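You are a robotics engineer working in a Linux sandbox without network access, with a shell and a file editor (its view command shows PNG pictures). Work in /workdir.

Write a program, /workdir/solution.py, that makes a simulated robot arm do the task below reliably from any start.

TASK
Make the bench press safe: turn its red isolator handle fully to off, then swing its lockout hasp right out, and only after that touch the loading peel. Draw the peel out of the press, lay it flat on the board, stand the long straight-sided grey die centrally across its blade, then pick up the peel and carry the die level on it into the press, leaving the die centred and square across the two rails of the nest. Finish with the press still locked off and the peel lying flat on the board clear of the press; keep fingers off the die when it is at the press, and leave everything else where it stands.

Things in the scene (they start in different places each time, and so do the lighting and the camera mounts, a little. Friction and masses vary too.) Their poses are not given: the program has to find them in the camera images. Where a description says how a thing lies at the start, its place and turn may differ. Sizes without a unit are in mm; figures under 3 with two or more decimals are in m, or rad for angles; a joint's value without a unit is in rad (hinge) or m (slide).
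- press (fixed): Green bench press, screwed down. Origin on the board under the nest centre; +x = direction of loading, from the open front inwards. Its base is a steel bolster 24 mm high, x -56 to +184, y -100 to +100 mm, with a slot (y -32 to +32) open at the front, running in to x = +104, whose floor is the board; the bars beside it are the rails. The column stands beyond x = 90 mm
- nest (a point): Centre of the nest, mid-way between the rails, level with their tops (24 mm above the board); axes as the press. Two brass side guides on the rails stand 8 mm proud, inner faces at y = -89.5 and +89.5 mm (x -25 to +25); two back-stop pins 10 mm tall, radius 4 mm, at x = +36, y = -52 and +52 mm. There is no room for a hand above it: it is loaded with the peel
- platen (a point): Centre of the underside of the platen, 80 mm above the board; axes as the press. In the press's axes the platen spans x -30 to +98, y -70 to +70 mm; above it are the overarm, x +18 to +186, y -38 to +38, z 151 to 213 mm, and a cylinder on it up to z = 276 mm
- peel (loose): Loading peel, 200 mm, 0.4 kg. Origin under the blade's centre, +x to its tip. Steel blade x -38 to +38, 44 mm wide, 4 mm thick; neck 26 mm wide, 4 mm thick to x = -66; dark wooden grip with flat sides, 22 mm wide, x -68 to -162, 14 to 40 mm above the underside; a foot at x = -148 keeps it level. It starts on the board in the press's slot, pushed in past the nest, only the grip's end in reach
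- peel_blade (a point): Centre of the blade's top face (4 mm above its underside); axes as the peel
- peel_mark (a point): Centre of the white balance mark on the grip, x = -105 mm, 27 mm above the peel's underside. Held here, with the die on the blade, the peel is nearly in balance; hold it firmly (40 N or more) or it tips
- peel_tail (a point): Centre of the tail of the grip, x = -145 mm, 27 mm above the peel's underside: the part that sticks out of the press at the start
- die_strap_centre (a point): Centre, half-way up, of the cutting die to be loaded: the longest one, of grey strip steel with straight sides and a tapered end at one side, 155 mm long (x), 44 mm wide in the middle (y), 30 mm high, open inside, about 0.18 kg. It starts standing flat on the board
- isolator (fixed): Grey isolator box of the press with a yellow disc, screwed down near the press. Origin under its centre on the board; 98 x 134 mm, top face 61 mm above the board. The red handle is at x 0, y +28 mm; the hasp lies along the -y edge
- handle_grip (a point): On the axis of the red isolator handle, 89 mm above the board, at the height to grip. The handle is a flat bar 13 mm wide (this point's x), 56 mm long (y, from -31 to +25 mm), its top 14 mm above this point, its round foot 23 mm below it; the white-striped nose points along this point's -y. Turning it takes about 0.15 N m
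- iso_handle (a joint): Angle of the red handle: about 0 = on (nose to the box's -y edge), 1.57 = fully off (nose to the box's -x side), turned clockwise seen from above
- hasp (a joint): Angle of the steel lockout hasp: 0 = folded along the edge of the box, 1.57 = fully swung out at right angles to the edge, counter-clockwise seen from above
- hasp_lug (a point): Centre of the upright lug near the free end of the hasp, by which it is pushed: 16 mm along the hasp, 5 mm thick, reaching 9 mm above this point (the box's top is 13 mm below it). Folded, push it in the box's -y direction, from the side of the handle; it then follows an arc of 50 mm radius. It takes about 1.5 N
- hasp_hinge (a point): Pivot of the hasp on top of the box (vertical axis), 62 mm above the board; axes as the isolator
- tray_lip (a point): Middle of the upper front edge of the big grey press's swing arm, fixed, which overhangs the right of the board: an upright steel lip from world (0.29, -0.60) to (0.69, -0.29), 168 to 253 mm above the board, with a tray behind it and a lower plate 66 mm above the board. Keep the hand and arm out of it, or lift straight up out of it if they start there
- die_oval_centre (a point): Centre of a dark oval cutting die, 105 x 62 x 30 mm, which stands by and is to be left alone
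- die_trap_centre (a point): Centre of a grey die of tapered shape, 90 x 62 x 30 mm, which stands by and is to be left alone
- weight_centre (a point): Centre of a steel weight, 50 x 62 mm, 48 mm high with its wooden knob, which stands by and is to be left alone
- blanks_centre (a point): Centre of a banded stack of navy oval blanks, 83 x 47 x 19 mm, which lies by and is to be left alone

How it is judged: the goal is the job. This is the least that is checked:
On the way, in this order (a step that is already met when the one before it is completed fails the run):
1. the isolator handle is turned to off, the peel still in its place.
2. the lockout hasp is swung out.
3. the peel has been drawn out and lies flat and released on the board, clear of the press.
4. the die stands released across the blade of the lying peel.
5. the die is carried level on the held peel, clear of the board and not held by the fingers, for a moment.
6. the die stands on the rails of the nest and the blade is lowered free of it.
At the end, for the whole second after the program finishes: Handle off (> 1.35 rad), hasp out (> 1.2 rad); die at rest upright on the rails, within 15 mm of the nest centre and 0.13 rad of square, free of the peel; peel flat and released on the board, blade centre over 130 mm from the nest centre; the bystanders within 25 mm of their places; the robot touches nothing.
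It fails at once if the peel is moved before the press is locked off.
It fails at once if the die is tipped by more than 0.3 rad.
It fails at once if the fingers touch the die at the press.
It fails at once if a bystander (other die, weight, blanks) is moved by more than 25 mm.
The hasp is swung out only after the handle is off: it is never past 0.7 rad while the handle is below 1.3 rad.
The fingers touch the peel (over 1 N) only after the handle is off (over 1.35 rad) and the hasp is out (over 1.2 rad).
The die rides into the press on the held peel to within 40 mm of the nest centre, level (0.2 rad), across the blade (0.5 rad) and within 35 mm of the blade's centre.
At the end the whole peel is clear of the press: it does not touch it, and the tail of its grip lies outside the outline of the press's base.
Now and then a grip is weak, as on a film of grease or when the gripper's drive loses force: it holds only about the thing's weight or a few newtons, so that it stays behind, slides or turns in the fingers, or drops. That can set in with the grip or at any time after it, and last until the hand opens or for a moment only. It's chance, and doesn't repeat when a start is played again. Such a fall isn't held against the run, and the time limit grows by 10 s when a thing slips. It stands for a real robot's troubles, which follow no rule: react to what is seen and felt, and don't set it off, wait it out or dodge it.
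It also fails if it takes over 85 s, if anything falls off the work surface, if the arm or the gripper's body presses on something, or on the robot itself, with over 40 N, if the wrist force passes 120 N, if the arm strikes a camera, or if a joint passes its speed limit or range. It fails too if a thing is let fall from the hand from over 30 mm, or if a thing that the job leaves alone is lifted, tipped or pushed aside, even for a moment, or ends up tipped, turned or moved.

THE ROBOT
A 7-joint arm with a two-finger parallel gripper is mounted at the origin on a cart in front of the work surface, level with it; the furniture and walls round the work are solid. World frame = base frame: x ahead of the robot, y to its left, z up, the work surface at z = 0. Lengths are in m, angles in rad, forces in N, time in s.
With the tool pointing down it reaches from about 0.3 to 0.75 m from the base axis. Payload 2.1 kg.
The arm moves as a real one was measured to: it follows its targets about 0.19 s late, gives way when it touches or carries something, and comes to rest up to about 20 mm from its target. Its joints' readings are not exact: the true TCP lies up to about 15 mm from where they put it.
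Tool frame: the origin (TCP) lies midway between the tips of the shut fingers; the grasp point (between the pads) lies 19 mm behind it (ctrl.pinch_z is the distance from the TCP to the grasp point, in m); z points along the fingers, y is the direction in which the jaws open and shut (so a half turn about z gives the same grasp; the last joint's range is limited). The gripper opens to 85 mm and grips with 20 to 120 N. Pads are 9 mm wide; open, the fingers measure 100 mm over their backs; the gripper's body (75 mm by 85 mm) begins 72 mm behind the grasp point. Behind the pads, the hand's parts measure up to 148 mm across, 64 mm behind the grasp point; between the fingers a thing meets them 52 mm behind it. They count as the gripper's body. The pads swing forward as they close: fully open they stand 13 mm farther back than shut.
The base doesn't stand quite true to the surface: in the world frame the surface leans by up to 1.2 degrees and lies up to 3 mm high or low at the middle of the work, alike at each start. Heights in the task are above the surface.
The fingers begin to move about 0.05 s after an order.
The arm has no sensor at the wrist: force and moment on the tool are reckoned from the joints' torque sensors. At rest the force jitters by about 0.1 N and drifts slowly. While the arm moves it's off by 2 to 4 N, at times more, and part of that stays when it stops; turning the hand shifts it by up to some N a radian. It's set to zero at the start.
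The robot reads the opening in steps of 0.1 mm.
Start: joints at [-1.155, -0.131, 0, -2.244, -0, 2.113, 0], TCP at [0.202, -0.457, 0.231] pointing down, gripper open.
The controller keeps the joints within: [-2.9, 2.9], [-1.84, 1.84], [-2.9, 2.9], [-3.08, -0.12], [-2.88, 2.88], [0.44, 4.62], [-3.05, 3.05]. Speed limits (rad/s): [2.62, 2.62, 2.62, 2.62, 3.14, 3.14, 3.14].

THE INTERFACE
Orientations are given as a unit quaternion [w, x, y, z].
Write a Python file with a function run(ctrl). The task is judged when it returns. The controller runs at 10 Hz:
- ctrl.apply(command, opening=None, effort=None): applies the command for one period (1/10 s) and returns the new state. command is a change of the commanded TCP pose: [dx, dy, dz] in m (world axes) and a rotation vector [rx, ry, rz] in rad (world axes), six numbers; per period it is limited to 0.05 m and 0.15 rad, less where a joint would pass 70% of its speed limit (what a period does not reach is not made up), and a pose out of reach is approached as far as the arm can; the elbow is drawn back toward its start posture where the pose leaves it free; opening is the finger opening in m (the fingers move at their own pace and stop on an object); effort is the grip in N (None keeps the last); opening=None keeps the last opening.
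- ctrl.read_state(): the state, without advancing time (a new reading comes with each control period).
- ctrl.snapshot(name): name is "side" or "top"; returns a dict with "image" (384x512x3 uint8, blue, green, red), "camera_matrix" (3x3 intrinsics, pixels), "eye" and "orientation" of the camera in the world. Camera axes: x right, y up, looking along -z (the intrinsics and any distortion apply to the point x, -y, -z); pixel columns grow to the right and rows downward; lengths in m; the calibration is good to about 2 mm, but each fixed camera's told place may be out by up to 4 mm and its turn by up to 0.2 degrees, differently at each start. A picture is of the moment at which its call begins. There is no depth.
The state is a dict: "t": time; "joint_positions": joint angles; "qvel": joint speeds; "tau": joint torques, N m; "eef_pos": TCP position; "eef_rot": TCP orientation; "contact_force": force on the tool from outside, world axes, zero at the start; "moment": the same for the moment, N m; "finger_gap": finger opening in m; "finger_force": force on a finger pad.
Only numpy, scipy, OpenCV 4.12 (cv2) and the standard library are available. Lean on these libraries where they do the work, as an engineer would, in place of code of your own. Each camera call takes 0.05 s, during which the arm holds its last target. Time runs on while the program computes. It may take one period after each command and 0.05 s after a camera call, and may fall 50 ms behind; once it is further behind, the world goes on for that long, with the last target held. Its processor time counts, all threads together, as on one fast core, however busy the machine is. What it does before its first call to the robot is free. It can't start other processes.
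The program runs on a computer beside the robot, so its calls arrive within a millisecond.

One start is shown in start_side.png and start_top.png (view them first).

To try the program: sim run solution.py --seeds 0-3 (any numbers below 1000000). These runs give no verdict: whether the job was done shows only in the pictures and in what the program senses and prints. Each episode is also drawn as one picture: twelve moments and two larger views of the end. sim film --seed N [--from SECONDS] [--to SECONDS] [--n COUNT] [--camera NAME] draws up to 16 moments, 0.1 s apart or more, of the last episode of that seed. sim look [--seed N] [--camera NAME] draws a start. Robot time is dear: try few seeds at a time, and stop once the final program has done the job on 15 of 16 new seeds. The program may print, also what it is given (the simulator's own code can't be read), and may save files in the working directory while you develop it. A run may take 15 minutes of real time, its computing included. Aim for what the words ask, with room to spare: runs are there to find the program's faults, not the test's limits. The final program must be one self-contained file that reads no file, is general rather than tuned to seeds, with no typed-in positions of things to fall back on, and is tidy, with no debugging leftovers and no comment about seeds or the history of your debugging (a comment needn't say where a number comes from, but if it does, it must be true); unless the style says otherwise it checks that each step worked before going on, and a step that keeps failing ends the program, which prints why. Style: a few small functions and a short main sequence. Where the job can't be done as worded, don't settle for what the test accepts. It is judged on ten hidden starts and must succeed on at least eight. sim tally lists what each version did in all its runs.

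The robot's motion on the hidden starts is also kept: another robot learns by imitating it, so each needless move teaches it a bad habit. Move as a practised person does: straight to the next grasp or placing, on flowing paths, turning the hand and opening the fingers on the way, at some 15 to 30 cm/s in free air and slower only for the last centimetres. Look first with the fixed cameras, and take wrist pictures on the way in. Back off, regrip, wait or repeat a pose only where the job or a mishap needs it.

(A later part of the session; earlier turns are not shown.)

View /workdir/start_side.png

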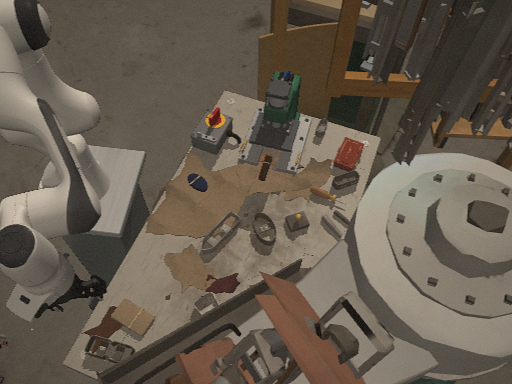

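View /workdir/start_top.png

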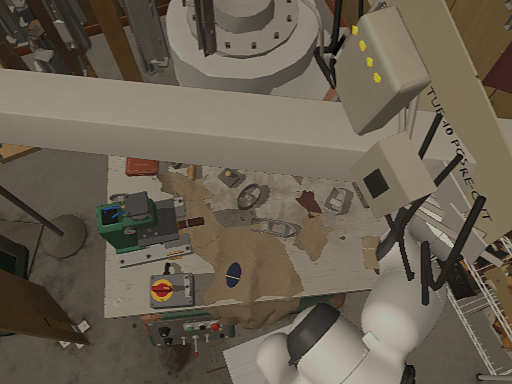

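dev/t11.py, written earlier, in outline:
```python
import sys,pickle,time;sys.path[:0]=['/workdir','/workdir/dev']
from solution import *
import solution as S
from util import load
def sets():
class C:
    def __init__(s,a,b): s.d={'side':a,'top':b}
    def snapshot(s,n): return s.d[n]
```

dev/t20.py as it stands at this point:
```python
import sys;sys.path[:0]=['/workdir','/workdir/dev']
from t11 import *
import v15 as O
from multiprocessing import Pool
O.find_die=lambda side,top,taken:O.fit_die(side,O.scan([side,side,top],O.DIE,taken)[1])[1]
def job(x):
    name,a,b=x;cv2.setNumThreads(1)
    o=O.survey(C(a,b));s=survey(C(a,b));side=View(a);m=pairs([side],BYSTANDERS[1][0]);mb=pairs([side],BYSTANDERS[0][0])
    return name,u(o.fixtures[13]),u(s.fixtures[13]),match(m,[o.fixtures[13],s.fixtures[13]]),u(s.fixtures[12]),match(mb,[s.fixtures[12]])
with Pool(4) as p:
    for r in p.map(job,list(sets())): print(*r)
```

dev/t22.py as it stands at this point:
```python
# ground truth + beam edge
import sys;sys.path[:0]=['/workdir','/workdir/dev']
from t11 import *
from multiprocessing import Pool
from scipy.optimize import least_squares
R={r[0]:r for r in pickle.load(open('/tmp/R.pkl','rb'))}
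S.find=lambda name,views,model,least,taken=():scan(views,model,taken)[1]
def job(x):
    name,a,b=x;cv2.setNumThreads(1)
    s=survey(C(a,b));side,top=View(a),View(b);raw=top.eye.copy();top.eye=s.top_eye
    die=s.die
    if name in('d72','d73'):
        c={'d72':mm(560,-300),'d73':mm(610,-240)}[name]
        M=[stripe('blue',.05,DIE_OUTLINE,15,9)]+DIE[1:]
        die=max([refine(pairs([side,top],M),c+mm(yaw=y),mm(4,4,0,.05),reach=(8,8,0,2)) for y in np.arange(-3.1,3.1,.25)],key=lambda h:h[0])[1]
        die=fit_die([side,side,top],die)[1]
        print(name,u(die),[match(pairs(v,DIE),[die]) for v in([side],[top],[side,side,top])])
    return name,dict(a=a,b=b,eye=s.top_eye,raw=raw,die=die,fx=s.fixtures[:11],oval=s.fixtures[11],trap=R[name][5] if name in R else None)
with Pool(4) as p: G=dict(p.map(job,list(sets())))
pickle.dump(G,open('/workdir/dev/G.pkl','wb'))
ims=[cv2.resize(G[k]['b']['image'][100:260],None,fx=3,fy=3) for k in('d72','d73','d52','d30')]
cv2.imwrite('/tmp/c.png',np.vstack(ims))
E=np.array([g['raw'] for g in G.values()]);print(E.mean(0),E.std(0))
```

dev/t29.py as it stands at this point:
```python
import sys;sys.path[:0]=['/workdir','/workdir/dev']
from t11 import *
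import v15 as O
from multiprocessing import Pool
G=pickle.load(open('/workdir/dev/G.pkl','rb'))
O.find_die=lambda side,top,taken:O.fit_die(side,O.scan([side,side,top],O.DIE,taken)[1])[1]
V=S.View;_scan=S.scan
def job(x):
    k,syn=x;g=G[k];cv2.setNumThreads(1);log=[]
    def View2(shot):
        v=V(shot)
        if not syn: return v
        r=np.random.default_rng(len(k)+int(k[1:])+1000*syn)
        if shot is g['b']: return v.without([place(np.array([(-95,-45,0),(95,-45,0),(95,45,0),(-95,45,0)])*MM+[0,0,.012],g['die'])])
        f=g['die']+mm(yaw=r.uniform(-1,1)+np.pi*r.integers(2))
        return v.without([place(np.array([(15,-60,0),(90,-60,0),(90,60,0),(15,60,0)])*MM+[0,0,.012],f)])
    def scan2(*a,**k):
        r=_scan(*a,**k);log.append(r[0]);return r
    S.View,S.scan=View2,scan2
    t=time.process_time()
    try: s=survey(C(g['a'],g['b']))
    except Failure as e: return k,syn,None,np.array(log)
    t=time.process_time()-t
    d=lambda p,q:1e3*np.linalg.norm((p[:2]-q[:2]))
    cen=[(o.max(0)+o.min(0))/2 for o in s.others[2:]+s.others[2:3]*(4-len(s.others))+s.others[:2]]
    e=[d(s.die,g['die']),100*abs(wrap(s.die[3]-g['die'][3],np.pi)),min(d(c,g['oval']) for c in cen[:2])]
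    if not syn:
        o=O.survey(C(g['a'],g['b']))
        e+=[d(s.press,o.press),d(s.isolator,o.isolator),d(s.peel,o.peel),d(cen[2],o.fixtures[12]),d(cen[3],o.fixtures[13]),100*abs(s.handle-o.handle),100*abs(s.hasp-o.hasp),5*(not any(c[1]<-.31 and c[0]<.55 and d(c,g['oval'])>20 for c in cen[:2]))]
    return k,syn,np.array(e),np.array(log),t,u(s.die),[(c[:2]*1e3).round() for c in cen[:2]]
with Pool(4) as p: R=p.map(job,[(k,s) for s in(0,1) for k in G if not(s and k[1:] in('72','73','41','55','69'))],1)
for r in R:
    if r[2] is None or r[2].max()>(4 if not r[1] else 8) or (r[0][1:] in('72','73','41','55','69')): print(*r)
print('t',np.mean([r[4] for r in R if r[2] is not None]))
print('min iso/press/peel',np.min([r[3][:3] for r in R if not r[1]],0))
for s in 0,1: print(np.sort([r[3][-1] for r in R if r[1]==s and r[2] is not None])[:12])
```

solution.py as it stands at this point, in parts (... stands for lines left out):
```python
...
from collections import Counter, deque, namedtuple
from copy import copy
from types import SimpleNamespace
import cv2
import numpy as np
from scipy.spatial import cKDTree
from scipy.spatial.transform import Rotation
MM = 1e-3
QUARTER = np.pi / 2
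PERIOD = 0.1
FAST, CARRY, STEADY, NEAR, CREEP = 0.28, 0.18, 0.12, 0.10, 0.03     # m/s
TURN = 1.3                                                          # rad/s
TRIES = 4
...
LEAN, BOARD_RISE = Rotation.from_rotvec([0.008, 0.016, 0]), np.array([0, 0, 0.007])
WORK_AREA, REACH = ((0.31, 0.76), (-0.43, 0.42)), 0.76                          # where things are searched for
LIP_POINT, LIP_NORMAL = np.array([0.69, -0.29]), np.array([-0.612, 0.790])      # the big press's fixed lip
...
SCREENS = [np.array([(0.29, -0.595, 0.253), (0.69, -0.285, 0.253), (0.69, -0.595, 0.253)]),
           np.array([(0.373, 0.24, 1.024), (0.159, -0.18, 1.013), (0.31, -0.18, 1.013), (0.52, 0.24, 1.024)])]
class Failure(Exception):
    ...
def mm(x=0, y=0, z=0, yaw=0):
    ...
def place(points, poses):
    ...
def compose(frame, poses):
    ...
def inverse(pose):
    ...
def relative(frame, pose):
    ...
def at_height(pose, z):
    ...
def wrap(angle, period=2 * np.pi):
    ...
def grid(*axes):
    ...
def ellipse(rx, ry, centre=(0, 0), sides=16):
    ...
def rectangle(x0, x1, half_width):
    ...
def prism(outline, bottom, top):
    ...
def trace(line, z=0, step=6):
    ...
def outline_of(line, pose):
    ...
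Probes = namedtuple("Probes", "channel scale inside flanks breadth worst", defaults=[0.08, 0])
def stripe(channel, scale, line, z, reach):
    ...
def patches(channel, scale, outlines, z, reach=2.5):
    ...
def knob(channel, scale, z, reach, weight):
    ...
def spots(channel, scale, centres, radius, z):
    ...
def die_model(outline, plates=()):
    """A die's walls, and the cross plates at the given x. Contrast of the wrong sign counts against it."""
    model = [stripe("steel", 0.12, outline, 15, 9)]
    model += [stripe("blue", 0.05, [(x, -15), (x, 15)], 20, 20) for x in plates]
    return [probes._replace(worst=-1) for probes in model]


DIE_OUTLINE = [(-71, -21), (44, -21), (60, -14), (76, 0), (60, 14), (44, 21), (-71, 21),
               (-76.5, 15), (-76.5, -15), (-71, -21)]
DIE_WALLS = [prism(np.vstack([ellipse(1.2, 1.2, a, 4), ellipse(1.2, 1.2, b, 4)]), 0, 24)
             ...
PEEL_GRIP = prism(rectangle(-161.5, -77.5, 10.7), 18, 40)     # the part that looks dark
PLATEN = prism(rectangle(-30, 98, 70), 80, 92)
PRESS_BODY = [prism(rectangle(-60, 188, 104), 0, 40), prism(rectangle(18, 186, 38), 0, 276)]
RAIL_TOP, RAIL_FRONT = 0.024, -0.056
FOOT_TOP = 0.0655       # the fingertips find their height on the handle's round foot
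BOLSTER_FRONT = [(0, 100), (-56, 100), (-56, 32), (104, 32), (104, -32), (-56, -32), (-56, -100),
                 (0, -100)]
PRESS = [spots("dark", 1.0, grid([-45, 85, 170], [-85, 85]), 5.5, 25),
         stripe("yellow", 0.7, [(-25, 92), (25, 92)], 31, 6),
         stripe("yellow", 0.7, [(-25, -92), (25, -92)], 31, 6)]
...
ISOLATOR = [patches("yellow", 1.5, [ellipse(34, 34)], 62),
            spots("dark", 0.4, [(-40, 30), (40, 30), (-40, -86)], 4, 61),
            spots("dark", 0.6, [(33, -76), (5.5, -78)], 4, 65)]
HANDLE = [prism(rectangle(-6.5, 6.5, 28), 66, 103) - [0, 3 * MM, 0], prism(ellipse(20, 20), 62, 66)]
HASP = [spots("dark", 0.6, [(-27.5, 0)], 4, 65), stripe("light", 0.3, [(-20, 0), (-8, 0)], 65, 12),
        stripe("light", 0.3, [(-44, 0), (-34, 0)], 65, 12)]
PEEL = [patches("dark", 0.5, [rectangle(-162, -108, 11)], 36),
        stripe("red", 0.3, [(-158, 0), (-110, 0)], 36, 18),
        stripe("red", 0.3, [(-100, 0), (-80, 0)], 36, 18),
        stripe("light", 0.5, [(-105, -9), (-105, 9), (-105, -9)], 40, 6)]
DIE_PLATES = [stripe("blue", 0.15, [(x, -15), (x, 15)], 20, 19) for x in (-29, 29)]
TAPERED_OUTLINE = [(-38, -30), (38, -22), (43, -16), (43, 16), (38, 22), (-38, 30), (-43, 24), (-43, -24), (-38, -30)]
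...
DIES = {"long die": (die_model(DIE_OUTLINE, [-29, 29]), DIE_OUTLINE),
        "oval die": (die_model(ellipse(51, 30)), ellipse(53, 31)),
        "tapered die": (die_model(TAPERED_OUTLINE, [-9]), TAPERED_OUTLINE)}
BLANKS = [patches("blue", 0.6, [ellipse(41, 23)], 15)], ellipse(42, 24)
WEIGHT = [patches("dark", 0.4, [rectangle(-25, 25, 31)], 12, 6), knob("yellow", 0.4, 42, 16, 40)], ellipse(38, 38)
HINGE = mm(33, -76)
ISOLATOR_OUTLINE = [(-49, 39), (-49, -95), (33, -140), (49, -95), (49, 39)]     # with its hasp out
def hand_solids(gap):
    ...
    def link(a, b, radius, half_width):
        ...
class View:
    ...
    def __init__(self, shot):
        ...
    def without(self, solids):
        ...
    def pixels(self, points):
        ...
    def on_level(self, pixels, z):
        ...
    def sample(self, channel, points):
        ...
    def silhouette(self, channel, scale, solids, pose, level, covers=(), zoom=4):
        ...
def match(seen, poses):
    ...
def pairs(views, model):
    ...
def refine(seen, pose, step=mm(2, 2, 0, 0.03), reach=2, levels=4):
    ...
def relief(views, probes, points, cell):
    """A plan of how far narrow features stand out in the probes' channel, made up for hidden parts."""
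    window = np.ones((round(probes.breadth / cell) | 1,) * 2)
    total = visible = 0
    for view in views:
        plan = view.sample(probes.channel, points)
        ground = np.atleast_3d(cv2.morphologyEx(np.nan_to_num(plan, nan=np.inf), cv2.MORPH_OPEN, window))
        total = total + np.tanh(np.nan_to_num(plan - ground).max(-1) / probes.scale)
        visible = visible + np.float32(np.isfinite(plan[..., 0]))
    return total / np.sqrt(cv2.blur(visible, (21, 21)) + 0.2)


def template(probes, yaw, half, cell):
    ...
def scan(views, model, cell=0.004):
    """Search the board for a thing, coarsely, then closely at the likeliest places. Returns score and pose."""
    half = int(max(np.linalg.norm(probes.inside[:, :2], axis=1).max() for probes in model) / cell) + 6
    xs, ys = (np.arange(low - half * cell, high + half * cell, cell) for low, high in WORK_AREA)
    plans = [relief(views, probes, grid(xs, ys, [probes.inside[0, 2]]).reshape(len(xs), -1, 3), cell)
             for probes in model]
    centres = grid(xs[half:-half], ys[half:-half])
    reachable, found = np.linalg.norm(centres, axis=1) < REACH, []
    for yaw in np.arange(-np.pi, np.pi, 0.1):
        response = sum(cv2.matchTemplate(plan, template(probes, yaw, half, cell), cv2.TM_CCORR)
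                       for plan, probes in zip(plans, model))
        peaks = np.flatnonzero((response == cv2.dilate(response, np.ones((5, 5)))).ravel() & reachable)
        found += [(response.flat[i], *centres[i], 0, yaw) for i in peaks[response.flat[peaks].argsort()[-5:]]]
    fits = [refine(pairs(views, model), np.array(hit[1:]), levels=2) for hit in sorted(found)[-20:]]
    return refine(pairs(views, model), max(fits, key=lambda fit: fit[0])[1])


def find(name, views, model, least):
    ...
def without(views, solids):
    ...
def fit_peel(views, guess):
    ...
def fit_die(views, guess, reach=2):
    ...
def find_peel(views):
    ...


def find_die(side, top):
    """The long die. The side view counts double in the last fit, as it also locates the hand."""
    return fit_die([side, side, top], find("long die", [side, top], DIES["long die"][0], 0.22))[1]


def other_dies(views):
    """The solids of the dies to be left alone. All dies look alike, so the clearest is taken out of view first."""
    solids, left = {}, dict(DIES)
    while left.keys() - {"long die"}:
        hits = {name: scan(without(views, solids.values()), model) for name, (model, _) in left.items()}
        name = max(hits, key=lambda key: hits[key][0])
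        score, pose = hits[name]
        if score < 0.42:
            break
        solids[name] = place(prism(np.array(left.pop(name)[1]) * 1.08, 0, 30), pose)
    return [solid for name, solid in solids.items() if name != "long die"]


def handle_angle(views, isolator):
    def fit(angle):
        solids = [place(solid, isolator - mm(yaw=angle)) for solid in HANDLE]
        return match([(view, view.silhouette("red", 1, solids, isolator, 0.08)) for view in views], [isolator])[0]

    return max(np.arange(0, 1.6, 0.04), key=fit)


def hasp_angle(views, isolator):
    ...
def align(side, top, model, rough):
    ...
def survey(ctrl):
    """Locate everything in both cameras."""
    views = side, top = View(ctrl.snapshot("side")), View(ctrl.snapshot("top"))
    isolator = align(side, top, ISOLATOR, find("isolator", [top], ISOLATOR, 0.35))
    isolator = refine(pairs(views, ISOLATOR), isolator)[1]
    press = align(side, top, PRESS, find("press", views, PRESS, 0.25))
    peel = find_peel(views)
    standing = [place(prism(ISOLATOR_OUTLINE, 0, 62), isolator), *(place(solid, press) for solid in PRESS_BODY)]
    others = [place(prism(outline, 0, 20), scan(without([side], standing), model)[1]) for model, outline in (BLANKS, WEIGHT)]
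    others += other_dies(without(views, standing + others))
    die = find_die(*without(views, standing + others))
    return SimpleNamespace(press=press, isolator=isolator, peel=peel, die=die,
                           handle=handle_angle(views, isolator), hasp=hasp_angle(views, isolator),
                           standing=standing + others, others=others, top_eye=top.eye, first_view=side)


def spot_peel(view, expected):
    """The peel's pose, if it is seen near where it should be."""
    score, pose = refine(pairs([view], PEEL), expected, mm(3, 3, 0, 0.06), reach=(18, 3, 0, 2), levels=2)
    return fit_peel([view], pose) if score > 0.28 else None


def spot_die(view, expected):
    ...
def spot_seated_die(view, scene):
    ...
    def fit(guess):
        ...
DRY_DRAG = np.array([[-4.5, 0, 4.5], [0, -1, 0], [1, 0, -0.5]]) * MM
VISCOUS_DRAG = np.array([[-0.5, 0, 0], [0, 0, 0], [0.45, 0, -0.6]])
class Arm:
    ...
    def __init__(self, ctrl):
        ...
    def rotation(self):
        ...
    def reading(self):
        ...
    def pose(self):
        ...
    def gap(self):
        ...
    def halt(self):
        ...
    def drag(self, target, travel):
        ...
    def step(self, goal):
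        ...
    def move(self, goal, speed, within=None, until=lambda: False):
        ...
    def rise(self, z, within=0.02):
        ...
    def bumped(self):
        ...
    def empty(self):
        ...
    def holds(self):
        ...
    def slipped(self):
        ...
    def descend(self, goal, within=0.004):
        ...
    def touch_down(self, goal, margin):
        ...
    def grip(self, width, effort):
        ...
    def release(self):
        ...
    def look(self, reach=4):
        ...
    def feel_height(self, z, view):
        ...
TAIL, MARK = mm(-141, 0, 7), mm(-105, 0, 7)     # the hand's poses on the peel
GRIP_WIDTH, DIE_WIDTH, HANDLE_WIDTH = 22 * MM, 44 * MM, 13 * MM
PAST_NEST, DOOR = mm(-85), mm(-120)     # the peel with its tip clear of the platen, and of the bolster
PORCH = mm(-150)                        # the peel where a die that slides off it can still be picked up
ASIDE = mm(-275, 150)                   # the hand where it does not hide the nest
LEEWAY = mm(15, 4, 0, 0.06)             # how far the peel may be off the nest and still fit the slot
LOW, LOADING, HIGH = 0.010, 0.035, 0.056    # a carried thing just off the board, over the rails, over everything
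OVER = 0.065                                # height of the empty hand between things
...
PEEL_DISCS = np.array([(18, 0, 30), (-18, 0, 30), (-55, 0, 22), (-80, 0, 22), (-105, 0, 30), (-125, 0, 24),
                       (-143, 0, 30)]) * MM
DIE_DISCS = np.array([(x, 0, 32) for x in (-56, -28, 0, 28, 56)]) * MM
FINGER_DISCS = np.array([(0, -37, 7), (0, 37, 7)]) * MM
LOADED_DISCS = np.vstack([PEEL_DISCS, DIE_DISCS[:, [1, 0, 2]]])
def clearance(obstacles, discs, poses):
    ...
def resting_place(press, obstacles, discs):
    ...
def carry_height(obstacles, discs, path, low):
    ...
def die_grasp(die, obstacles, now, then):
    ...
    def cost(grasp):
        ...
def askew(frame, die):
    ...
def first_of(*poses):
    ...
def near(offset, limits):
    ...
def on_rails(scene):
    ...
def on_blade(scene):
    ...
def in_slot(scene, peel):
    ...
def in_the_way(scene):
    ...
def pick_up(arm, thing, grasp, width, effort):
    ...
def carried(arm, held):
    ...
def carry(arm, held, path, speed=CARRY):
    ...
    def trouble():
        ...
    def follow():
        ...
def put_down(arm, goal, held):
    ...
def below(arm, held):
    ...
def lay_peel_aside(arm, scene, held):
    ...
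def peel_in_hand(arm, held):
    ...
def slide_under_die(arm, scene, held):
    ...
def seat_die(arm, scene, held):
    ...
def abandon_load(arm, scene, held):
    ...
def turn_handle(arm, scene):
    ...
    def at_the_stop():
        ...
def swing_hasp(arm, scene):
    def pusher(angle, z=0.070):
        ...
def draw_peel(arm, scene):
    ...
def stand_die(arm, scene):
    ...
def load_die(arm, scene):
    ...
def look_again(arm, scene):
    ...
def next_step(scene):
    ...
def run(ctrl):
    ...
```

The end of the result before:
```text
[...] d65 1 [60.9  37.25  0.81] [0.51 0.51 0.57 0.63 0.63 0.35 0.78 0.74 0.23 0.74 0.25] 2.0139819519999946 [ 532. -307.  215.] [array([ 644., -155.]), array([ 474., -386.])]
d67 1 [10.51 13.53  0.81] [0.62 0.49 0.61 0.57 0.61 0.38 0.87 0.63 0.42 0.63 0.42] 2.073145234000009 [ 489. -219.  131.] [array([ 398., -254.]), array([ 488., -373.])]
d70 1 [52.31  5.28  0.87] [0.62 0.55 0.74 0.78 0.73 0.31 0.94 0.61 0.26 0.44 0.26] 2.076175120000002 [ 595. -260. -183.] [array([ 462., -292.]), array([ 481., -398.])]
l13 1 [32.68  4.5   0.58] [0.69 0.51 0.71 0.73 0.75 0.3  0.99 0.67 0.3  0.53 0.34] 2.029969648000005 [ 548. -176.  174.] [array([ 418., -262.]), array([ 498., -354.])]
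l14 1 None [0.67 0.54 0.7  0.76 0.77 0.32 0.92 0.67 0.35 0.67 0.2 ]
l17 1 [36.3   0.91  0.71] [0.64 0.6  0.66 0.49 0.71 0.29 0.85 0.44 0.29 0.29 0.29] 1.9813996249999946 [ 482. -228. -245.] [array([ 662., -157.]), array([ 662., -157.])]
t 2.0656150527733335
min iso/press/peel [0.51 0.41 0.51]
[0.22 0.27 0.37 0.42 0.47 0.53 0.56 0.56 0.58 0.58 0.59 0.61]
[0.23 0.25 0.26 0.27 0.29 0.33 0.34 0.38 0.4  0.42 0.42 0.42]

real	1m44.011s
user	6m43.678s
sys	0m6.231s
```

```bash
cd /workdir && python3 - <<'E'
s=open('solution.py').read()
def cut(a,b,new):
    global s
    i=s.index(a);j=s.index(b,i);s=s[:i]+new+s[j:]
cut('    others = [place(prism','    others += other_dies','''    others = []
    for model, outline in BLANKS, WEIGHT:
        others.append(place(prism(outline, 0, 20), scan([side.without(standing + others)], model)[1]))
''')
open('solution.py','w').write(s)
E
cat > dev/t30.py <<'E'
import sys;sys.path[:0]=['/workdir','/workdir/dev']
from t11 import *
from multiprocessing import Pool
G=pickle.load(open('/workdir/dev/G.pkl','rb'))
V=S.View
def M(c,s,ps=.05,r=9): return [p._replace(worst=-1) for p in [stripe(c,s,DIE_OUTLINE,15,r)]+[stripe('blue',ps,[(x,-15),(x,15)],20,20) for x in(-29,29)]]
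MS={'st':M('steel',.12),'b05':M('blue',.05),'b03':M('blue',.03,.03),'both':M('steel',.12)+M('blue',.04)[:1],'st2p':M('steel',.12)+M('steel',.12)[1:]*2,'st4':M('st4',.15)+M('steel',.12)[1:]}
def job(x):
    k,syn=x;g=G[k];cv2.setNumThreads(1);log=[];vs=[]
    def View2(shot):
        v=V(shot);v.channels['st4']=cv2.merge([v.channels['dark'],4*v.channels['blue']])
        if not syn: return v
        r=np.random.default_rng(len(k)+int(k[1:])+1000*syn)
        if shot is g['b']: return v.without([place(np.array([(-95,-45,0),(95,-45,0),(95,45,0),(-95,45,0)])*MM+[0,0,.012],g['die'])])
        f=g['die']+mm(yaw=r.uniform(-1,1)+np.pi*r.integers(2))
        return v.without([place(np.array([(15,-60,0),(90,-60,0),(90,60,0),(15,60,0)])*MM+[0,0,.012],f)])
    S.View=View2;S.find_die=lambda *v:vs.extend(v)
    s=survey(C(g['a'],g['b']));o=[]
    for n,m in MS.items():
        sc,p=scan(vs,m);o.append((sc,np.linalg.norm((p-g['die'])[:2])<.012,refine(pairs(vs,m),g['die'])[0]))
    return k,syn,np.array(o)
H=('72','73','41','55','69')
with Pool(4) as p: R=p.map(job,[(k,int(k[1:] not in H)) for k in G],1)
print(list(MS))
for k,s,o in R:
    if not s or not o[0,1]: print(k,s,' | '.join('%.2f %s true %.2f'%(a,'ok ' if b else 'BAD',c) for a,b,c in o))
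A=np.array([r[2] for r in R]);print(A[...,1].sum(0),len(A));print([A[A[:,i,1]==0,i,0].max() for i in range(len(MS))]);print([np.sort(A[A[:,i,1]==1,i,0])[:5] for i in range(len(MS))])
E
time OMP_NUM_THREADS=1 python3 dev/t30.py
```

```text
['st', 'b05', 'b03', 'both', 'st2p', 'st4']
d0 1 0.22 BAD true 0.40 | 0.30 ok  true 0.28 | 0.36 ok  true 0.35 | 0.35 ok  true 0.34 | 0.33 BAD true 0.38 | 0.26 BAD true 0.38
d6 1 0.17 BAD true 0.53 | 0.43 ok  true 0.43 | 0.46 ok  true 0.46 | 0.48 ok  true 0.48 | 0.52 ok  true 0.53 | 0.53 ok  true 0.53
d11 1 0.33 BAD true 0.38 | 0.37 ok  true 0.37 | 0.42 ok  true 0.42 | 0.38 ok  true 0.38 | 0.38 BAD true 0.38 | 0.36 BAD true 0.40
d25 1 0.22 BAD true 0.42 | 0.28 ok  true 0.27 | 0.29 ok  true 0.29 | 0.17 BAD true 0.29 | 0.29 BAD true 0.43 | 0.24 BAD true 0.42
d32 1 0.18 BAD true 0.40 | 0.39 ok  true 0.39 | 0.42 ok  true 0.42 | 0.40 ok  true 0.40 | 0.23 BAD true 0.41 | 0.21 BAD true 0.42
d41 0 0.37 ok  true 0.37 | 0.10 BAD true 0.09 | 0.10 ok  true 0.11 | 0.24 ok  true 0.24 | 0.20 BAD true 0.30 | 0.33 ok  true 0.33
d44 1 0.17 BAD true 0.40 | 0.40 ok  true 0.40 | 0.07 BAD true 0.42 | 0.14 BAD true 0.40 | 0.26 BAD true 0.43 | 0.22 BAD true 0.43
d49 1 0.38 BAD true 0.48 | 0.38 ok  true 0.38 | 0.40 ok  true 0.41 | 0.42 ok  true 0.42 | 0.25 BAD true 0.48 | 0.25 BAD true 0.48
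d50 1 0.19 BAD true 0.33 | 0.22 ok  true 0.23 | 0.24 ok  true 0.29 | 0.29 ok  true 0.29 | 0.23 BAD true 0.34 | 0.19 BAD true 0.35
d55 0 0.27 ok  true 0.27 | 0.19 BAD true 0.09 | 0.19 BAD true 0.11 | 0.19 ok  true 0.19 | 0.28 BAD true 0.22 | 0.21 BAD true 0.24
d56 1 0.22 BAD true 0.43 | 0.37 ok  true 0.36 | 0.41 ok  true 0.40 | 0.40 ok  true 0.40 | 0.21 BAD true 0.44 | 0.18 BAD true 0.44
d65 1 0.25 BAD true 0.40 | 0.30 ok  true 0.30 | 0.35 ok  true 0.35 | 0.33 ok  true 0.33 | 0.23 ok  true 0.42 | 0.28 BAD true 0.42
d67 1 0.42 BAD true 0.35 | 0.25 ok  true 0.25 | 0.33 ok  true 0.33 | 0.29 ok  true 0.29 | 0.19 BAD true 0.34 | 0.38 BAD true 0.34
d69 0 0.67 ok  true 0.68 | 0.31 ok  true 0.31 | 0.39 ok  true 0.39 | 0.50 ok  true 0.50 | 0.65 ok  true 0.65 | 0.66 ok  true 0.66
d70 1 0.26 BAD true 0.34 | 0.15 BAD true 0.24 | 0.03 BAD true 0.30 | 0.18 BAD true 0.32 | 0.31 BAD true 0.33 | 0.25 BAD true 0.33
d72 0 0.42 ok  true 0.42 | 0.10 BAD true 0.08 | 0.14 BAD true 0.12 | 0.25 ok  true 0.25 | 0.39 ok  true 0.39 | 0.40 ok  true 0.40
d73 0 0.22 BAD true 0.23 | 0.17 ok  true 0.17 | 0.22 ok  true 0.22 | 0.21 ok  true 0.21 | 0.26 BAD true 0.21 | 0.25 BAD true 0.24
l13 1 0.34 BAD true 0.30 | 0.16 ok  true 0.16 | 0.22 ok  true 0.22 | 0.24 ok  true 0.24 | 0.28 BAD true 0.30 | 0.30 ok  true 0.30
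l14 1 0.20 BAD true 0.25 | 0.14 BAD true 0.17 | 0.07 BAD true 0.21 | 0.08 BAD true 0.22 | 0.29 BAD true 0.22 | 0.25 BAD true 0.23
l17 1 0.29 BAD true 0.44 | 0.33 ok  true 0.33 | 0.15 BAD true 0.39 | 0.39 ok  true 0.39 | 0.16 BAD true 0.43 | 0.29 BAD true 0.43
[65. 74. 72. 77. 31. 61.] 81
[np.float64(0.420000782042178), np.float64(0.1884949740702973), np.float64(0.21682747441211944), np.float64(0.17750263387361448), np.float64(0.44756784027230756), np.float64(0.4333393253165247)]
[array([0.27, 0.37, 0.4 , 0.42, 0.42]), array([0.16, 0.17, 0.18, 0.2 , 0.2 ]), array([0.1 , 0.22, 0.22, 0.22, 0.23]), array([0.19, 0.21, 0.24, 0.24, 0.25]), array([0.23, 0.39, 0.4 , 0.4 , 0.41]), array([0.3 , 0.33, 0.36, 0.4 , 0.4 ])]

real	1m12.407s
user	4m39.813s
sys	0m2.345s
```

```bash
cd /workdir && python3 - <<'E'
s=open('solution.py').read()
def rep(a,b):
    global s
    assert s.count(a)==1,a
    s=s.replace(a,b)
rep('''model = [stripe("steel", 0.12, outline, 15, 9)]''','''model = [stripe("steel", 0.12, outline, 15, 9), stripe("blue", 0.04, outline, 15, 9)]''')
rep('DIES["long die"][0], 0.22)','DIES["long die"][0], 0.18)')
rep('if score < 0.42:','if score < 0.25:')
open('solution.py','w').write(s)
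s=open('dev/t29.py').read()
s=s.replace("5*(not any(c[1]<-.31 and c[0]<.55 and d(c,g['oval'])>20 for c in cen[:2]))","5*(not any(c[1]<-.31 and c[0]<.55 and d(c,g['oval'])>20 for c in cen[:2]))")
open('dev/t29.py','w').write(s)
E
time OMP_NUM_THREADS=1 python3 dev/t29.py
```

```text
d0 0 [0.15 0.09 1.09 0.29 0.15 0.57 0.28 0.27 8.   2.   0.  ] [0.64 0.5  0.67 0.61 0.68 0.63 0.44 0.54 0.44 0.54 0.44 0.63] 2.39979253 [ 555. -238.  -19.] [array([ 450., -409.]), array([ 585., -138.])]
d2 0 [ 1.25  1.16  0.51  0.28  0.49  0.92  0.23 14.3   0.    2.    0.  ] [0.65 0.48 0.7  0.77 0.37 0.57 0.72 0.58 0.57 0.58 0.57] 2.41757492 [624. -98. -68.] [array([ 437., -227.]), array([ 465., -367.])]
d3 0 [  0.62   0.16   1.76   0.17   0.04   0.26   0.14 352.97   4.     2.     0.  ] [0.71 0.59 0.66 0.8  0.21 0.7  0.42 0.61 0.42 0.61 0.42 0.7 ] 2.452277002 [ 521. -214.  192.] [array([ 465., -363.]), array([ 608., -166.])]
d6 0 [0.26 0.22 0.61 0.22 0.29 0.78 0.04 0.16 0.   0.   5.  ] [0.66 0.54 0.58 0.75 0.71 0.74 0.44 0.34 0.44 0.08 0.08 0.74] 2.5310048320000003 [ 389. -277.  272.] [array([ 558., -179.]), array([ 558., -179.])]
d11 0 [  0.34   0.34 298.02   0.13   0.08   0.55   0.05   0.91   0.     0.     0.  ] [0.64 0.47 0.57 0.49 0.62 0.76 0.25 0.52 0.29 0.52 0.22 0.76] 2.4364487950000004 [ 442. -186. -170.] [array([ 470., -391.]), array([ 470., -391.])]
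d12 0 [  0.13   0.03   1.2    0.21   0.08   0.44   0.19 350.86   0.     0.     0.  ] [0.64 0.58 0.65 0.75 0.28 0.77 0.32 0.51 0.32 0.51 0.29 0.77] 2.3251548910000004 [ 513. -170. -272.] [array([ 490., -354.]), array([ 657., -138.])]
d17 0 [  0.34   0.78   1.65   0.18   0.27   0.8    0.13 304.35   0.     2.     0.  ] [0.66 0.51 0.68 0.73 0.32 0.76 0.57 0.66 0.57 0.66 0.57 0.76] 2.4025601839999986 [ 455. -221. -279.] [array([ 449., -364.]), array([ 608., -150.])]
d25 0 [  0.26   0.16 299.81   0.08   0.19   0.57   0.18   0.06   4.     0.     0.  ] [0.68 0.57 0.68 0.72 0.56 0.59 0.36 0.55 0.36 0.55 0.27 0.59] 2.515651107 [ 489. -230. -137.] [array([ 460., -388.]), array([512., 298.])]
d26 0 [  0.23   0.22   1.08   0.09   0.25   1.13   0.01 337.76   0.     2.     0.  ] [0.63 0.53 0.7  0.81 0.29 0.77 0.42 0.61 0.42 0.61 0.42 0.77] 2.4848426339999996 [ 439. -131. -186.] [array([ 423., -364.]), array([611., -73.])]
d27 0 [  0.14   0.03 319.14   0.11   0.21   0.43   0.25   0.31   0.     0.     0.  ] [0.54 0.46 0.59 0.56 0.64 0.67 0.2  0.48 0.27 0.48 0.2  0.67] 2.561051299999999 [ 374. -261.  -47.] [array([ 473., -388.]), array([ 473., -388.])]
d28 0 [  0.17   0.41 285.32   0.21   0.22   0.69   0.15   0.15   4.     0.     0.  ] [0.66 0.54 0.67 0.64 0.65 0.7  0.37 0.31 0.37 0.36 0.28 0.7 ] 2.577785175999999 [ 390. -198.  -10.] [array([ 468., -408.]), array([320., 262.])]
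d32 0 [  0.32   0.16 236.09   0.2    0.08   1.09   1.93   0.17   0.     0.     0.  ] [0.6  0.51 0.68 0.54 0.63 0.67 0.25 0.4  0.25 0.4  0.25 0.67] 2.5103999719999983 [ 437. -222.  270.] [array([ 491., -361.]), array([ 491., -361.])]
d37 0 [0.24 0.34 1.   0.11 0.15 0.28 0.24 0.22 0.   0.   5.  ] [0.69 0.51 0.68 0.55 0.71 0.65 0.42 0.25 0.42 0.19 0.23 0.65] 2.576526286 [ 523. -197.  198.] [array([ 613., -144.]), array([ 613., -144.])]
d41 0 [0.03 0.16 0.89 0.27 0.04 0.5  0.52 0.53 0.   0.   0.  ] [0.65 0.5  0.59 0.53 0.66 0.24 0.7  0.51 0.24 0.51 0.24] 2.520479002000002 [ 667. -222. -282.] [array([ 462., -279.]), array([ 488., -383.])]
d45 0 [  0.48   0.28   1.9    0.11   0.11   4.29   0.13 360.67   0.     0.     0.  ] [0.54 0.49 0.61 0.76 0.34 0.61 0.38 0.54 0.38 0.54 0.38 0.61] 2.4257593319999984 [ 473. -232.  273.] [array([ 453., -344.]), array([ 569., -156.])]
d49 0 [  0.18   0.41   1.82   0.08   0.14   0.08   0.28 324.87   4.     0.     0.  ] [0.66 0.58 0.7  0.65 0.5  0.79 0.43 0.74 0.43 0.74 0.43 0.79] 2.472829847 [ 464. -213.  172.] [array([ 429., -356.]), array([ 601., -141.])]
d55 0 [  1.11   0.28   1.17   0.09   0.15   1.41   0.1  234.02   4.     2.     0.  ] [0.66 0.58 0.68 0.7  0.69 0.2  0.81 0.55 0.2  0.55 0.19] 2.5566866420000025 [ 692. -176. -173.] [array([ 411., -259.]), array([ 462., -391.])]
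d57 0 [  0.5    0.16 176.02   0.14   0.22   0.73   0.35   0.38   0.     0.     0.  ] [0.56 0.49 0.64 0.64 0.67 0.61 0.38 0.54 0.38 0.54 0.21 0.61] 2.561653909999997 [ 590. -149. -218.] [array([ 464., -368.]), array([ 464., -368.])]
d59 0 [  1.09   0.91   1.54   0.35   0.03   0.76   0.07 318.47   0.     0.     0.  ] [0.63 0.46 0.59 0.49 0.19 0.47 0.68 0.38 0.47 0.29 0.29 0.47] 2.720682482000001 [ 641. -106.  234.] [array([ 395., -262.]), array([ 471., -401.])]
d61 0 [0.44 0.34 0.46 0.06 0.32 0.1  0.27 2.11 0.   4.   0.  ] [0.61 0.51 0.63 0.72 0.66 0.48 0.64 0.47 0.48 0.38 0.38 0.48] 2.687289811999996 [ 621. -202.  -29.] [array([ 464., -246.]), array([ 459., -390.])]
d62 0 [  0.07   0.09   0.77   0.01   0.05   0.22   0.29 324.11   0.     0.     5.  ] [0.66 0.56 0.67 0.74 0.32 0.51 0.77 0.47 0.51 0.29 0.22 0.51] 2.7849388879999992 [ 598. -193.  -13.] [array([ 400., -241.]), array([ 400., -241.])]
d69 0 [0.85 0.28 0.9  0.11 0.1  0.37 0.21 0.42 0.   0.   0.  ] [0.67 0.62 0.69 0.67 0.71 0.5  0.35 0.7  0.5  0.35 0.35 0.5 ] 2.681545837999998 [ 625. -256.   98.] [array([ 450., -345.]), array([ 311., -288.])]
d70 0 [  1.01   0.53   1.29   0.27   0.24   0.93   0.35 179.56   0.     0.     0.  ] [0.62 0.55 0.74 0.78 0.16 0.5  0.71 0.38 0.5  0.38 0.38 0.5 ] 2.7590478680000032 [ 608. -210. -187.] [array([ 461., -294.]), array([ 482., -399.])]
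d72 0 [  0.1    0.03   2.96   0.24   0.04   0.43   0.17 305.61   0.     0.     0.  ] [0.53 0.5  0.63 0.72 0.26 0.26 0.46 0.72 0.25 0.46 0.25] 2.502983575000002 [ 534. -320. -203.] [array([ 394., -360.]), array([ 579., -162.])]
d73 0 [5.06 2.23 0.18 0.17 0.18 0.63 3.48 0.24 4.   0.   0.  ] [0.63 0.46 0.6  0.48 0.55 0.21 0.69 0.4  0.21 0.4  0.21] 2.5850687789999967 [ 593. -246. -155.] [array([ 429., -278.]), array([ 463., -391.])]
l12 0 [0.26 0.47 1.4  0.21 0.35 0.22 0.36 0.39 4.   0.   5.  ] [0.67 0.46 0.55 0.46 0.56 0.32 0.68 0.37 0.32 0.17 0.14 0.32] 2.743460295999995 [ 639. -139. -129.] [array([ 442., -259.]), array([ 442., -259.])]
l15 0 [  0.65   0.03   1.61   0.56   0.17   0.35   0.23 282.     0.     0.     0.  ] [0.51 0.48 0.66 0.71 0.33 0.64 0.62 0.52 0.62 0.52 0.52 0.64] 2.420464726000006 [554. -47. -69.] [array([ 455., -223.]), array([ 489., -379.])]
d11 1 [  4.4    2.66 298.02] [0.64 0.48 0.57 0.49 0.62 0.38 0.29 0.52 0.38 0.22 0.22 0.38] 2.5340194790000083 [ 443. -181. -167.] [array([ 470., -391.]), array([ 470., -391.])]
d25 1 None [0.68 0.57 0.68 0.72 0.56 0.16 0.36 0.55 0.17 0.27 0.11]
d27 1 [  0.27   0.22 319.14] [0.54 0.46 0.59 0.56 0.64 0.43 0.27 0.48 0.43 0.21 0.2  0.43] 2.6086142730000006 [ 374. -262.  -47.] [array([ 473., -388.]), array([ 473., -388.])]
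d28 1 [  2.37   8.22 285.32] [0.66 0.54 0.67 0.64 0.65 0.35 0.37 0.36 0.35 0.28 0.28 0.35] 2.6159481870000008 [ 392. -196.  -18.] [array([ 468., -408.]), array([320., 262.])]
d32 1 [  3.45   1.53 234.85] [0.6  0.51 0.68 0.54 0.63 0.4  0.25 0.4  0.25 0.4  0.25 0.4 ] 2.628259448999998 [ 433. -221.  269.] [array([ 490., -359.]), array([ 490., -359.])]
d44 1 None [0.61 0.54 0.71 0.76 0.61 0.18 0.56 0.55 0.14 0.55 0.14]
d57 1 [  0.71   0.59 176.02] [0.56 0.49 0.64 0.64 0.67 0.34 0.38 0.54 0.34 0.19 0.2  0.34] 2.640468807000005 [ 591. -150. -219.] [array([ 464., -368.]), array([ 464., -368.])]
d70 1 None [0.62 0.55 0.74 0.78 0.16 0.21 0.71 0.38 0.18 0.38 0.18]
l14 1 None [0.67 0.54 0.7  0.76 0.77 0.25 0.66 0.5  0.25 0.5  0.08]
t 2.5294660040000005
min iso/press/peel [0.51 0.41 0.51]
[0.19 0.21 0.24 0.25 0.32 0.41 0.42 0.45 0.47 0.48 0.48 0.48]
[0.24 0.26 0.28 0.29 0.29 0.29 0.3  0.31 0.32 0.33 0.33 0.34]

real	2m2.308s
user	7m57.254s
sys	0m7.365s
```

```bash
cd /workdir && python3 - <<'E'
s=open('solution.py').read()
def rep(a,b):
    global s
    assert s.count(a)==1,a
    s=s.replace(a,b)
rep('''    fits = [refine(pairs(views, model), np.array(hit[1:]), levels=2) for hit in sorted(found)[-20:]]
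''','''    by_place = {(hit[1] // 0.04, hit[2] // 0.04): hit for hit in sorted(found)}     # the best hit in each square
    likeliest = {*sorted(found)[-12:], *sorted(by_place.values())[-10:]}
    fits = [refine(pairs(views, model), np.array(hit[1:]), levels=2) for hit in likeliest]
''')
rep('''    """A die's walls, and the cross plates at the given x. Contrast of the wrong sign counts against it."""
    model = [stripe("steel", 0.12, outline, 15, 9), stripe("blue", 0.04, outline, 15, 9)]
    model += [stripe("blue", 0.05, [(x, -15), (x, 15)], 20, 20) for x in plates]
''','''    """A die's walls; a grey die also has cross plates, at the given x. Wrong contrast counts against it."""
    model = [stripe("steel", 0.12, outline, 15, 9)]
    if plates:
        model += [stripe("blue", 0.04, outline, 15, 9)]
        model += [stripe("blue", 0.05, [(x, -15), (x, 15)], 20, 20) for x in plates]
''')
rep('if score < 0.25:','if score < 0.3:')
open('solution.py','w').write(s)
E
time OMP_NUM_THREADS=1 python3 dev/t29.py
```

```text
d0 0 [0.15 0.09 1.03 0.29 0.15 0.57 0.28 0.27 8.   2.   0.  ] [0.64 0.5  0.67 0.61 0.68 0.63 0.94 0.54 0.63 0.54 0.54 0.63] 2.528751743 [ 555. -238.  -19.] [array([ 584., -136.]), array([ 450., -409.])]
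d2 0 [  2.07   2.66   0.71   0.28   0.49   0.92   0.23 145.48   0.     2.     0.  ] [0.65 0.48 0.7  0.77 0.51 0.4  0.88 0.58 0.4  0.58 0.4 ] 2.31662132 [624. -99. -66.] [array([ 436., -228.]), array([ 465., -367.])]
d6 0 [0.26 0.22 0.52 0.22 0.29 0.78 0.04 0.16 0.   0.   5.  ] [0.66 0.54 0.58 0.75 0.71 0.74 0.99 0.34 0.74 0.34 0.16 0.74] 2.480928693 [ 389. -277.  272.] [array([ 558., -179.]), array([ 558., -179.])]
d25 0 [  0.66   0.34   0.35   0.08   0.19   0.57   0.18 357.42   4.     0.     0.  ] [0.68 0.57 0.68 0.72 0.54 0.56 0.93 0.55 0.56 0.55 0.55 0.56] 2.8759540959999974 [ 489. -229. -138.] [array([ 635., -144.]), array([ 460., -388.])]
d30 0 [0.18 0.22 0.69 0.14 0.17 0.61 0.02 0.17 0.   2.   5.  ] [0.59 0.53 0.66 0.75 0.58 0.8  0.6  0.37 0.6  0.27 0.27 0.8 ] 2.6510469410000006 [ 378. -321. -154.] [array([ 619., -172.]), array([ 619., -172.])]
d37 0 [0.24 0.34 2.19 0.11 0.15 0.28 0.24 0.22 0.   0.   5.  ] [0.69 0.51 0.68 0.55 0.71 0.65 0.78 0.25 0.65 0.28 0.23 0.65] 2.9044267060000024 [ 523. -197.  198.] [array([ 612., -146.]), array([ 612., -146.])]
d41 0 [0.03 0.16 1.14 0.27 0.04 0.5  0.52 0.53 0.   0.   0.  ] [0.65 0.5  0.59 0.53 0.66 0.24 0.94 0.51 0.24 0.51 0.24] 2.648451358999999 [ 667. -222. -282.] [array([ 462., -280.]), array([ 488., -383.])]
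d45 0 [0.48 0.28 1.75 0.11 0.11 4.29 0.13 0.2  0.   0.   0.  ] [0.54 0.49 0.61 0.76 0.66 0.61 0.92 0.54 0.61 0.54 0.54 0.61] 2.869218924000002 [ 473. -232.  273.] [array([ 569., -152.]), array([ 453., -344.])]
d55 0 [  0.68   0.41   0.64   0.09   0.15   1.41   0.1  234.02   4.     2.     0.  ] [0.66 0.58 0.68 0.7  0.69 0.2  0.95 0.55 0.19 0.55 0.19] 2.6600912550000047 [ 692. -176. -173.] [array([ 411., -259.]), array([ 462., -391.])]
d59 0 [1.09 0.91 1.73 0.35 0.03 0.76 0.07 0.14 0.   0.   5.  ] [0.63 0.46 0.59 0.49 0.57 0.47 0.87 0.38 0.47 0.28 0.29 0.47] 2.724238573000001 [ 641. -106.  234.] [array([ 394., -262.]), array([ 394., -262.])]
d61 0 [0.44 0.34 1.81 0.06 0.32 0.1  0.27 2.11 0.   4.   0.  ] [0.61 0.51 0.63 0.72 0.66 0.48 0.92 0.47 0.48 0.38 0.38 0.48] 2.8569746900000013 [ 621. -202.  -29.] [array([ 463., -243.]), array([ 459., -390.])]
d62 0 [0.07 0.09 0.64 0.01 0.05 0.22 0.29 0.18 0.   0.   5.  ] [0.66 0.56 0.67 0.74 0.72 0.51 0.99 0.47 0.51 0.29 0.22 0.51] 2.8298669919999995 [ 598. -193.  -13.] [array([ 400., -241.]), array([ 400., -241.])]
d69 0 [0.85 0.28 0.92 0.11 0.1  0.37 0.21 0.59 0.   0.   0.  ] [0.67 0.62 0.69 0.67 0.71 0.5  0.97 0.7  0.5  0.7  0.5 ] 2.668043494999992 [ 625. -256.   98.] [array([ 311., -288.]), array([ 450., -345.])]
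d72 0 [0.1  0.03 0.57 0.24 0.04 0.43 0.17 0.48 0.   0.   0.  ] [0.53 0.5  0.63 0.72 0.7  0.26 0.95 0.72 0.26 0.72 0.25] 2.7002771129999985 [ 534. -320. -203.] [array([ 576., -161.]), array([ 394., -360.])]
d73 0 [5.06 2.23 0.17 0.17 0.18 0.63 3.48 0.24 4.   0.   0.  ] [0.63 0.46 0.6  0.48 0.55 0.21 0.86 0.4  0.21 0.4  0.21] 2.6617881330000017 [ 593. -246. -155.] [array([ 429., -278.]), array([ 463., -391.])]
l12 0 [0.26 0.47 1.83 0.21 0.35 0.22 0.36 0.39 4.   0.   5.  ] [0.67 0.46 0.55 0.46 0.56 0.32 0.9  0.37 0.32 0.17 0.14 0.32] 2.8902705060000073 [ 639. -139. -129.] [array([ 441., -259.]), array([ 441., -259.])]
d2 1 None [0.65 0.48 0.7  0.77 0.5  0.21 0.88 0.58 0.21 0.58 0.11]
d25 1 None [0.68 0.57 0.68 0.72 0.56 0.16 0.93 0.55 0.16 0.55 0.17]
d28 1 [2.37 8.22 0.93] [0.66 0.54 0.67 0.64 0.65 0.35 0.79 0.36 0.35 0.36 0.35] 2.6354225970000016 [ 392. -196.  -18.] [array([ 593., -151.]), array([ 463., -407.])]
d44 1 None [0.61 0.54 0.71 0.76 0.59 0.18 0.98 0.55 0.14 0.55 0.14]
d50 1 [9.37 3.62 1.28] [0.64 0.48 0.58 0.5  0.63 0.25 0.9  0.72 0.25 0.72 0.25] 2.8202989189999954 [ 539. -285. -246.] [array([ 578., -133.]), array([ 404., -325.])]
d70 1 None [0.62 0.55 0.74 0.78 0.69 0.21 0.94 0.38 0.11 0.38 0.11]
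l14 1 None [0.67 0.54 0.7  0.76 0.77 0.25 0.92 0.5  0.25 0.5  0.08]
t 2.7505783654342104
min iso/press/peel [0.51 0.41 0.51]
[0.19 0.21 0.24 0.25 0.32 0.4  0.41 0.42 0.45 0.47 0.48 0.48]
[0.24 0.25 0.26 0.28 0.29 0.29 0.3  0.31 0.32 0.33 0.33 0.34]

real	2m16.027s
user	8m44.148s
sys	0m5.993s
```

```bash
cd /workdir && python3 - <<'E'
s=open('solution.py').read()
def rep(a,b):
    global s
    assert s.count(a)==1,a
    s=s.replace(a,b)
def cut(a,b,new):
    global s
    i=s.index(a);j=s.index(b,i);s=s[:i]+new+s[j:]
cut('def other_dies(','def handle_angle(','''def bulk(outline, pose):
    """The solid that a thing of this outline takes up on the board."""
    return place(prism(np.multiply(outline, 1.08), 0, 30), pose)


def other_dies(views):
    """The bulks of the dies to be left alone. All dies look alike, so the clearest is taken out of view first."""
    hits, found = {name: scan(views, model) for name, (model, _) in DIES.items()}, {}
    while hits and max(score for score, _ in hits.values()) > 0.3:
        name = max(hits, key=lambda key: hits[key][0])
        pose = hits.pop(name)[1]
        found[name] = bulk(DIES[name][1], pose)
        for rival, (_, nearby) in hits.items():
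            if np.linalg.norm((nearby - pose)[:2]) < 0.1:
                hits[rival] = scan(without(views, found.values()), DIES[rival][0])
    return [solid for name, solid in found.items() if name != "long die"]


''')
cut('    others = []\n','def spot_peel(','''    others = other_dies(without(views, standing))
    die = find_die(*without(views, standing + others))
    for model, outline in BLANKS, WEIGHT:
        others.append(bulk(outline, scan([side.without([*standing, *others, bulk(DIE_OUTLINE, die)])], model)[1]))
    return SimpleNamespace(press=press, isolator=isolator, peel=peel, die=die,
                           handle=handle_angle(views, isolator), hasp=hasp_angle(views, isolator),
                           standing=standing + others, others=others, top_eye=top.eye, first_view=side)


''')
rep("(21, 21)) + 0.2)","(21, 21)) + 0.6)")
open('solution.py','w').write(s)
s=open('dev/t29.py').read()
s=s.replace("s.others[2:]+s.others[2:3]*(4-len(s.others))+s.others[:2]","(s.others[:-2]*2)[:2]+s.others[-2:]").replace("r[3][-1]","r[3][-3]")
open('dev/t29.py','w').write(s)
E
time OMP_NUM_THREADS=1 python3 dev/t29.py
```

```text
d0 0 [0.15 0.09 1.03 0.29 0.15 0.57 0.28 0.27 8.   2.   0.  ] [0.64 0.5  0.67 0.63 0.94 0.54 0.63 0.61 0.68] 2.0690102489999997 [ 555. -238.  -19.] [array([ 584., -136.]), array([ 450., -409.])]
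d6 0 [0.26 0.22 0.52 0.22 0.29 0.78 0.04 0.16 0.   0.   5.  ] [0.66 0.54 0.58 0.74 0.99 0.34 0.19 0.74 0.75 0.71] 2.2670919810000005 [ 389. -277.  272.] [array([ 558., -179.]), array([ 558., -179.])]
d30 0 [0.18 0.22 0.69 0.14 0.17 0.61 0.02 0.17 0.   2.   5.  ] [0.59 0.53 0.66 0.8  0.6  0.37 0.27 0.8  0.75 0.58] 2.3108907010000017 [ 378. -321. -154.] [array([ 619., -172.]), array([ 619., -172.])]
d37 0 [0.24 0.34 3.29 0.11 0.15 0.28 0.24 0.07 0.   0.   5.  ] [0.69 0.51 0.68 0.65 0.79 0.25 0.2  0.65 0.55 0.71] 2.3401854790000023 [ 523. -197.  198.] [array([ 611., -146.]), array([ 611., -146.])]
d41 0 [0.03 0.16 1.14 0.27 0.04 0.5  0.52 0.53 0.   0.   0.  ] [0.65 0.5  0.59 0.24 0.94 0.51 0.24 0.53 0.66] 2.1089252290000005 [ 667. -222. -282.] [array([ 462., -280.]), array([ 488., -383.])]
d45 0 [0.48 0.28 1.75 0.11 0.11 4.29 0.13 0.2  0.   0.   0.  ] [0.54 0.49 0.61 0.61 0.92 0.54 0.61 0.76 0.66] 2.1393152010000023 [ 473. -232.  273.] [array([ 569., -152.]), array([ 453., -344.])]
d55 0 [  0.68   0.41   0.64   0.09   0.15   1.41   0.1  234.02   4.     2.     0.  ] [0.66 0.58 0.68 0.2  0.95 0.55 0.19 0.19 0.19 0.7  0.69] 2.8581537940000032 [ 692. -176. -173.] [array([ 411., -259.]), array([ 462., -391.])]
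d59 0 [1.09 0.91 1.73 0.35 0.03 0.76 0.07 0.14 0.   0.   5.  ] [0.63 0.46 0.59 0.47 0.87 0.38 0.28 0.47 0.49 0.57] 2.363974994000003 [ 641. -106.  234.] [array([ 394., -262.]), array([ 394., -262.])]
d61 0 [0.44 0.34 1.81 0.06 0.32 0.1  0.27 2.11 0.   4.   0.  ] [0.61 0.51 0.63 0.48 0.92 0.47 0.38 0.48 0.72 0.66] 2.4380418309999996 [ 621. -202.  -29.] [array([ 463., -243.]), array([ 459., -390.])]
d62 0 [0.07 0.09 0.64 0.01 0.05 0.22 0.29 0.18 0.   0.   5.  ] [0.66 0.56 0.67 0.51 0.99 0.47 0.29 0.22 0.51 0.74 0.72] 2.6724804099999986 [ 598. -193.  -13.] [array([ 400., -241.]), array([ 400., -241.])]
d69 0 [0.85 0.28 0.92 0.11 0.1  0.37 0.21 0.42 0.   0.   0.  ] [0.67 0.62 0.69 0.5  0.97 0.7  0.5  0.67 0.71] 2.261391351999997 [ 625. -256.   98.] [array([ 311., -288.]), array([ 450., -345.])]
d72 0 [0.1  0.03 0.57 0.24 0.04 0.43 0.17 0.48 0.   0.   0.  ] [0.53 0.5  0.63 0.26 0.95 0.72 0.25 0.25 0.72 0.7 ] 2.463675090999999 [ 534. -320. -203.] [array([ 576., -161.]), array([ 394., -360.])]
d73 0 [418.9   21.77   0.17   0.17   0.18   0.63   3.1    0.24   4.     0.     0.  ] [0.63 0.46 0.6  0.21 0.86 0.4  0.21 0.21 0.39 0.55] 2.496596057000005 [ 385.  117. -131.] [array([ 429., -278.]), array([ 463., -391.])]
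l12 0 [0.26 0.47 1.83 0.21 0.35 0.22 0.36 0.39 4.   0.   5.  ] [0.67 0.46 0.55 0.32 0.9  0.37 0.18 0.15 0.32 0.46 0.56] 2.587972180999998 [ 639. -139. -129.] [array([ 441., -259.]), array([ 441., -259.])]
d0 1 None [0.64 0.5  0.67 0.19 0.94 0.54 0.16 0.16]
d25 1 None [0.68 0.57 0.68 0.16 0.93 0.55 0.17 0.17]
d28 1 [2.37 8.22 0.93] [0.66 0.54 0.67 0.35 0.79 0.36 0.35 0.64 0.65] 2.1884661590000007 [ 392. -196.  -18.] [array([ 593., -151.]), array([ 463., -407.])]
d44 1 None [0.61 0.54 0.71 0.15 0.98 0.55 0.14 0.14]
d50 1 None [0.64 0.48 0.58 0.2  0.9  0.72 0.11 0.11]
d67 1 [474.58  12.62   0.81] [0.62 0.49 0.61 0.27 0.87 0.42 0.18 0.18 0.57 0.61] 2.508413589 [ 307.  214. -183.] [array([ 398., -254.]), array([ 488., -373.])]
d70 1 None [0.62 0.55 0.74 0.21 0.94 0.38 0.11 0.11]
l12 1 None [0.67 0.46 0.55 0.18 0.9  0.37 0.13 0.14 0.13]
l14 1 None [0.67 0.54 0.7  0.18 0.92 0.5  0.25 0.08 0.08]
t 2.20781811474
min iso/press/peel [0.51 0.41 0.51]
[0.19 0.21 0.24 0.25 0.32 0.41 0.42 0.45 0.47 0.48 0.48 0.48]
[0.18 0.24 0.28 0.29 0.3  0.31 0.32 0.33 0.33 0.34 0.34 0.34]

real	1m55.496s
user	7m27.203s
sys	0m3.143s
```

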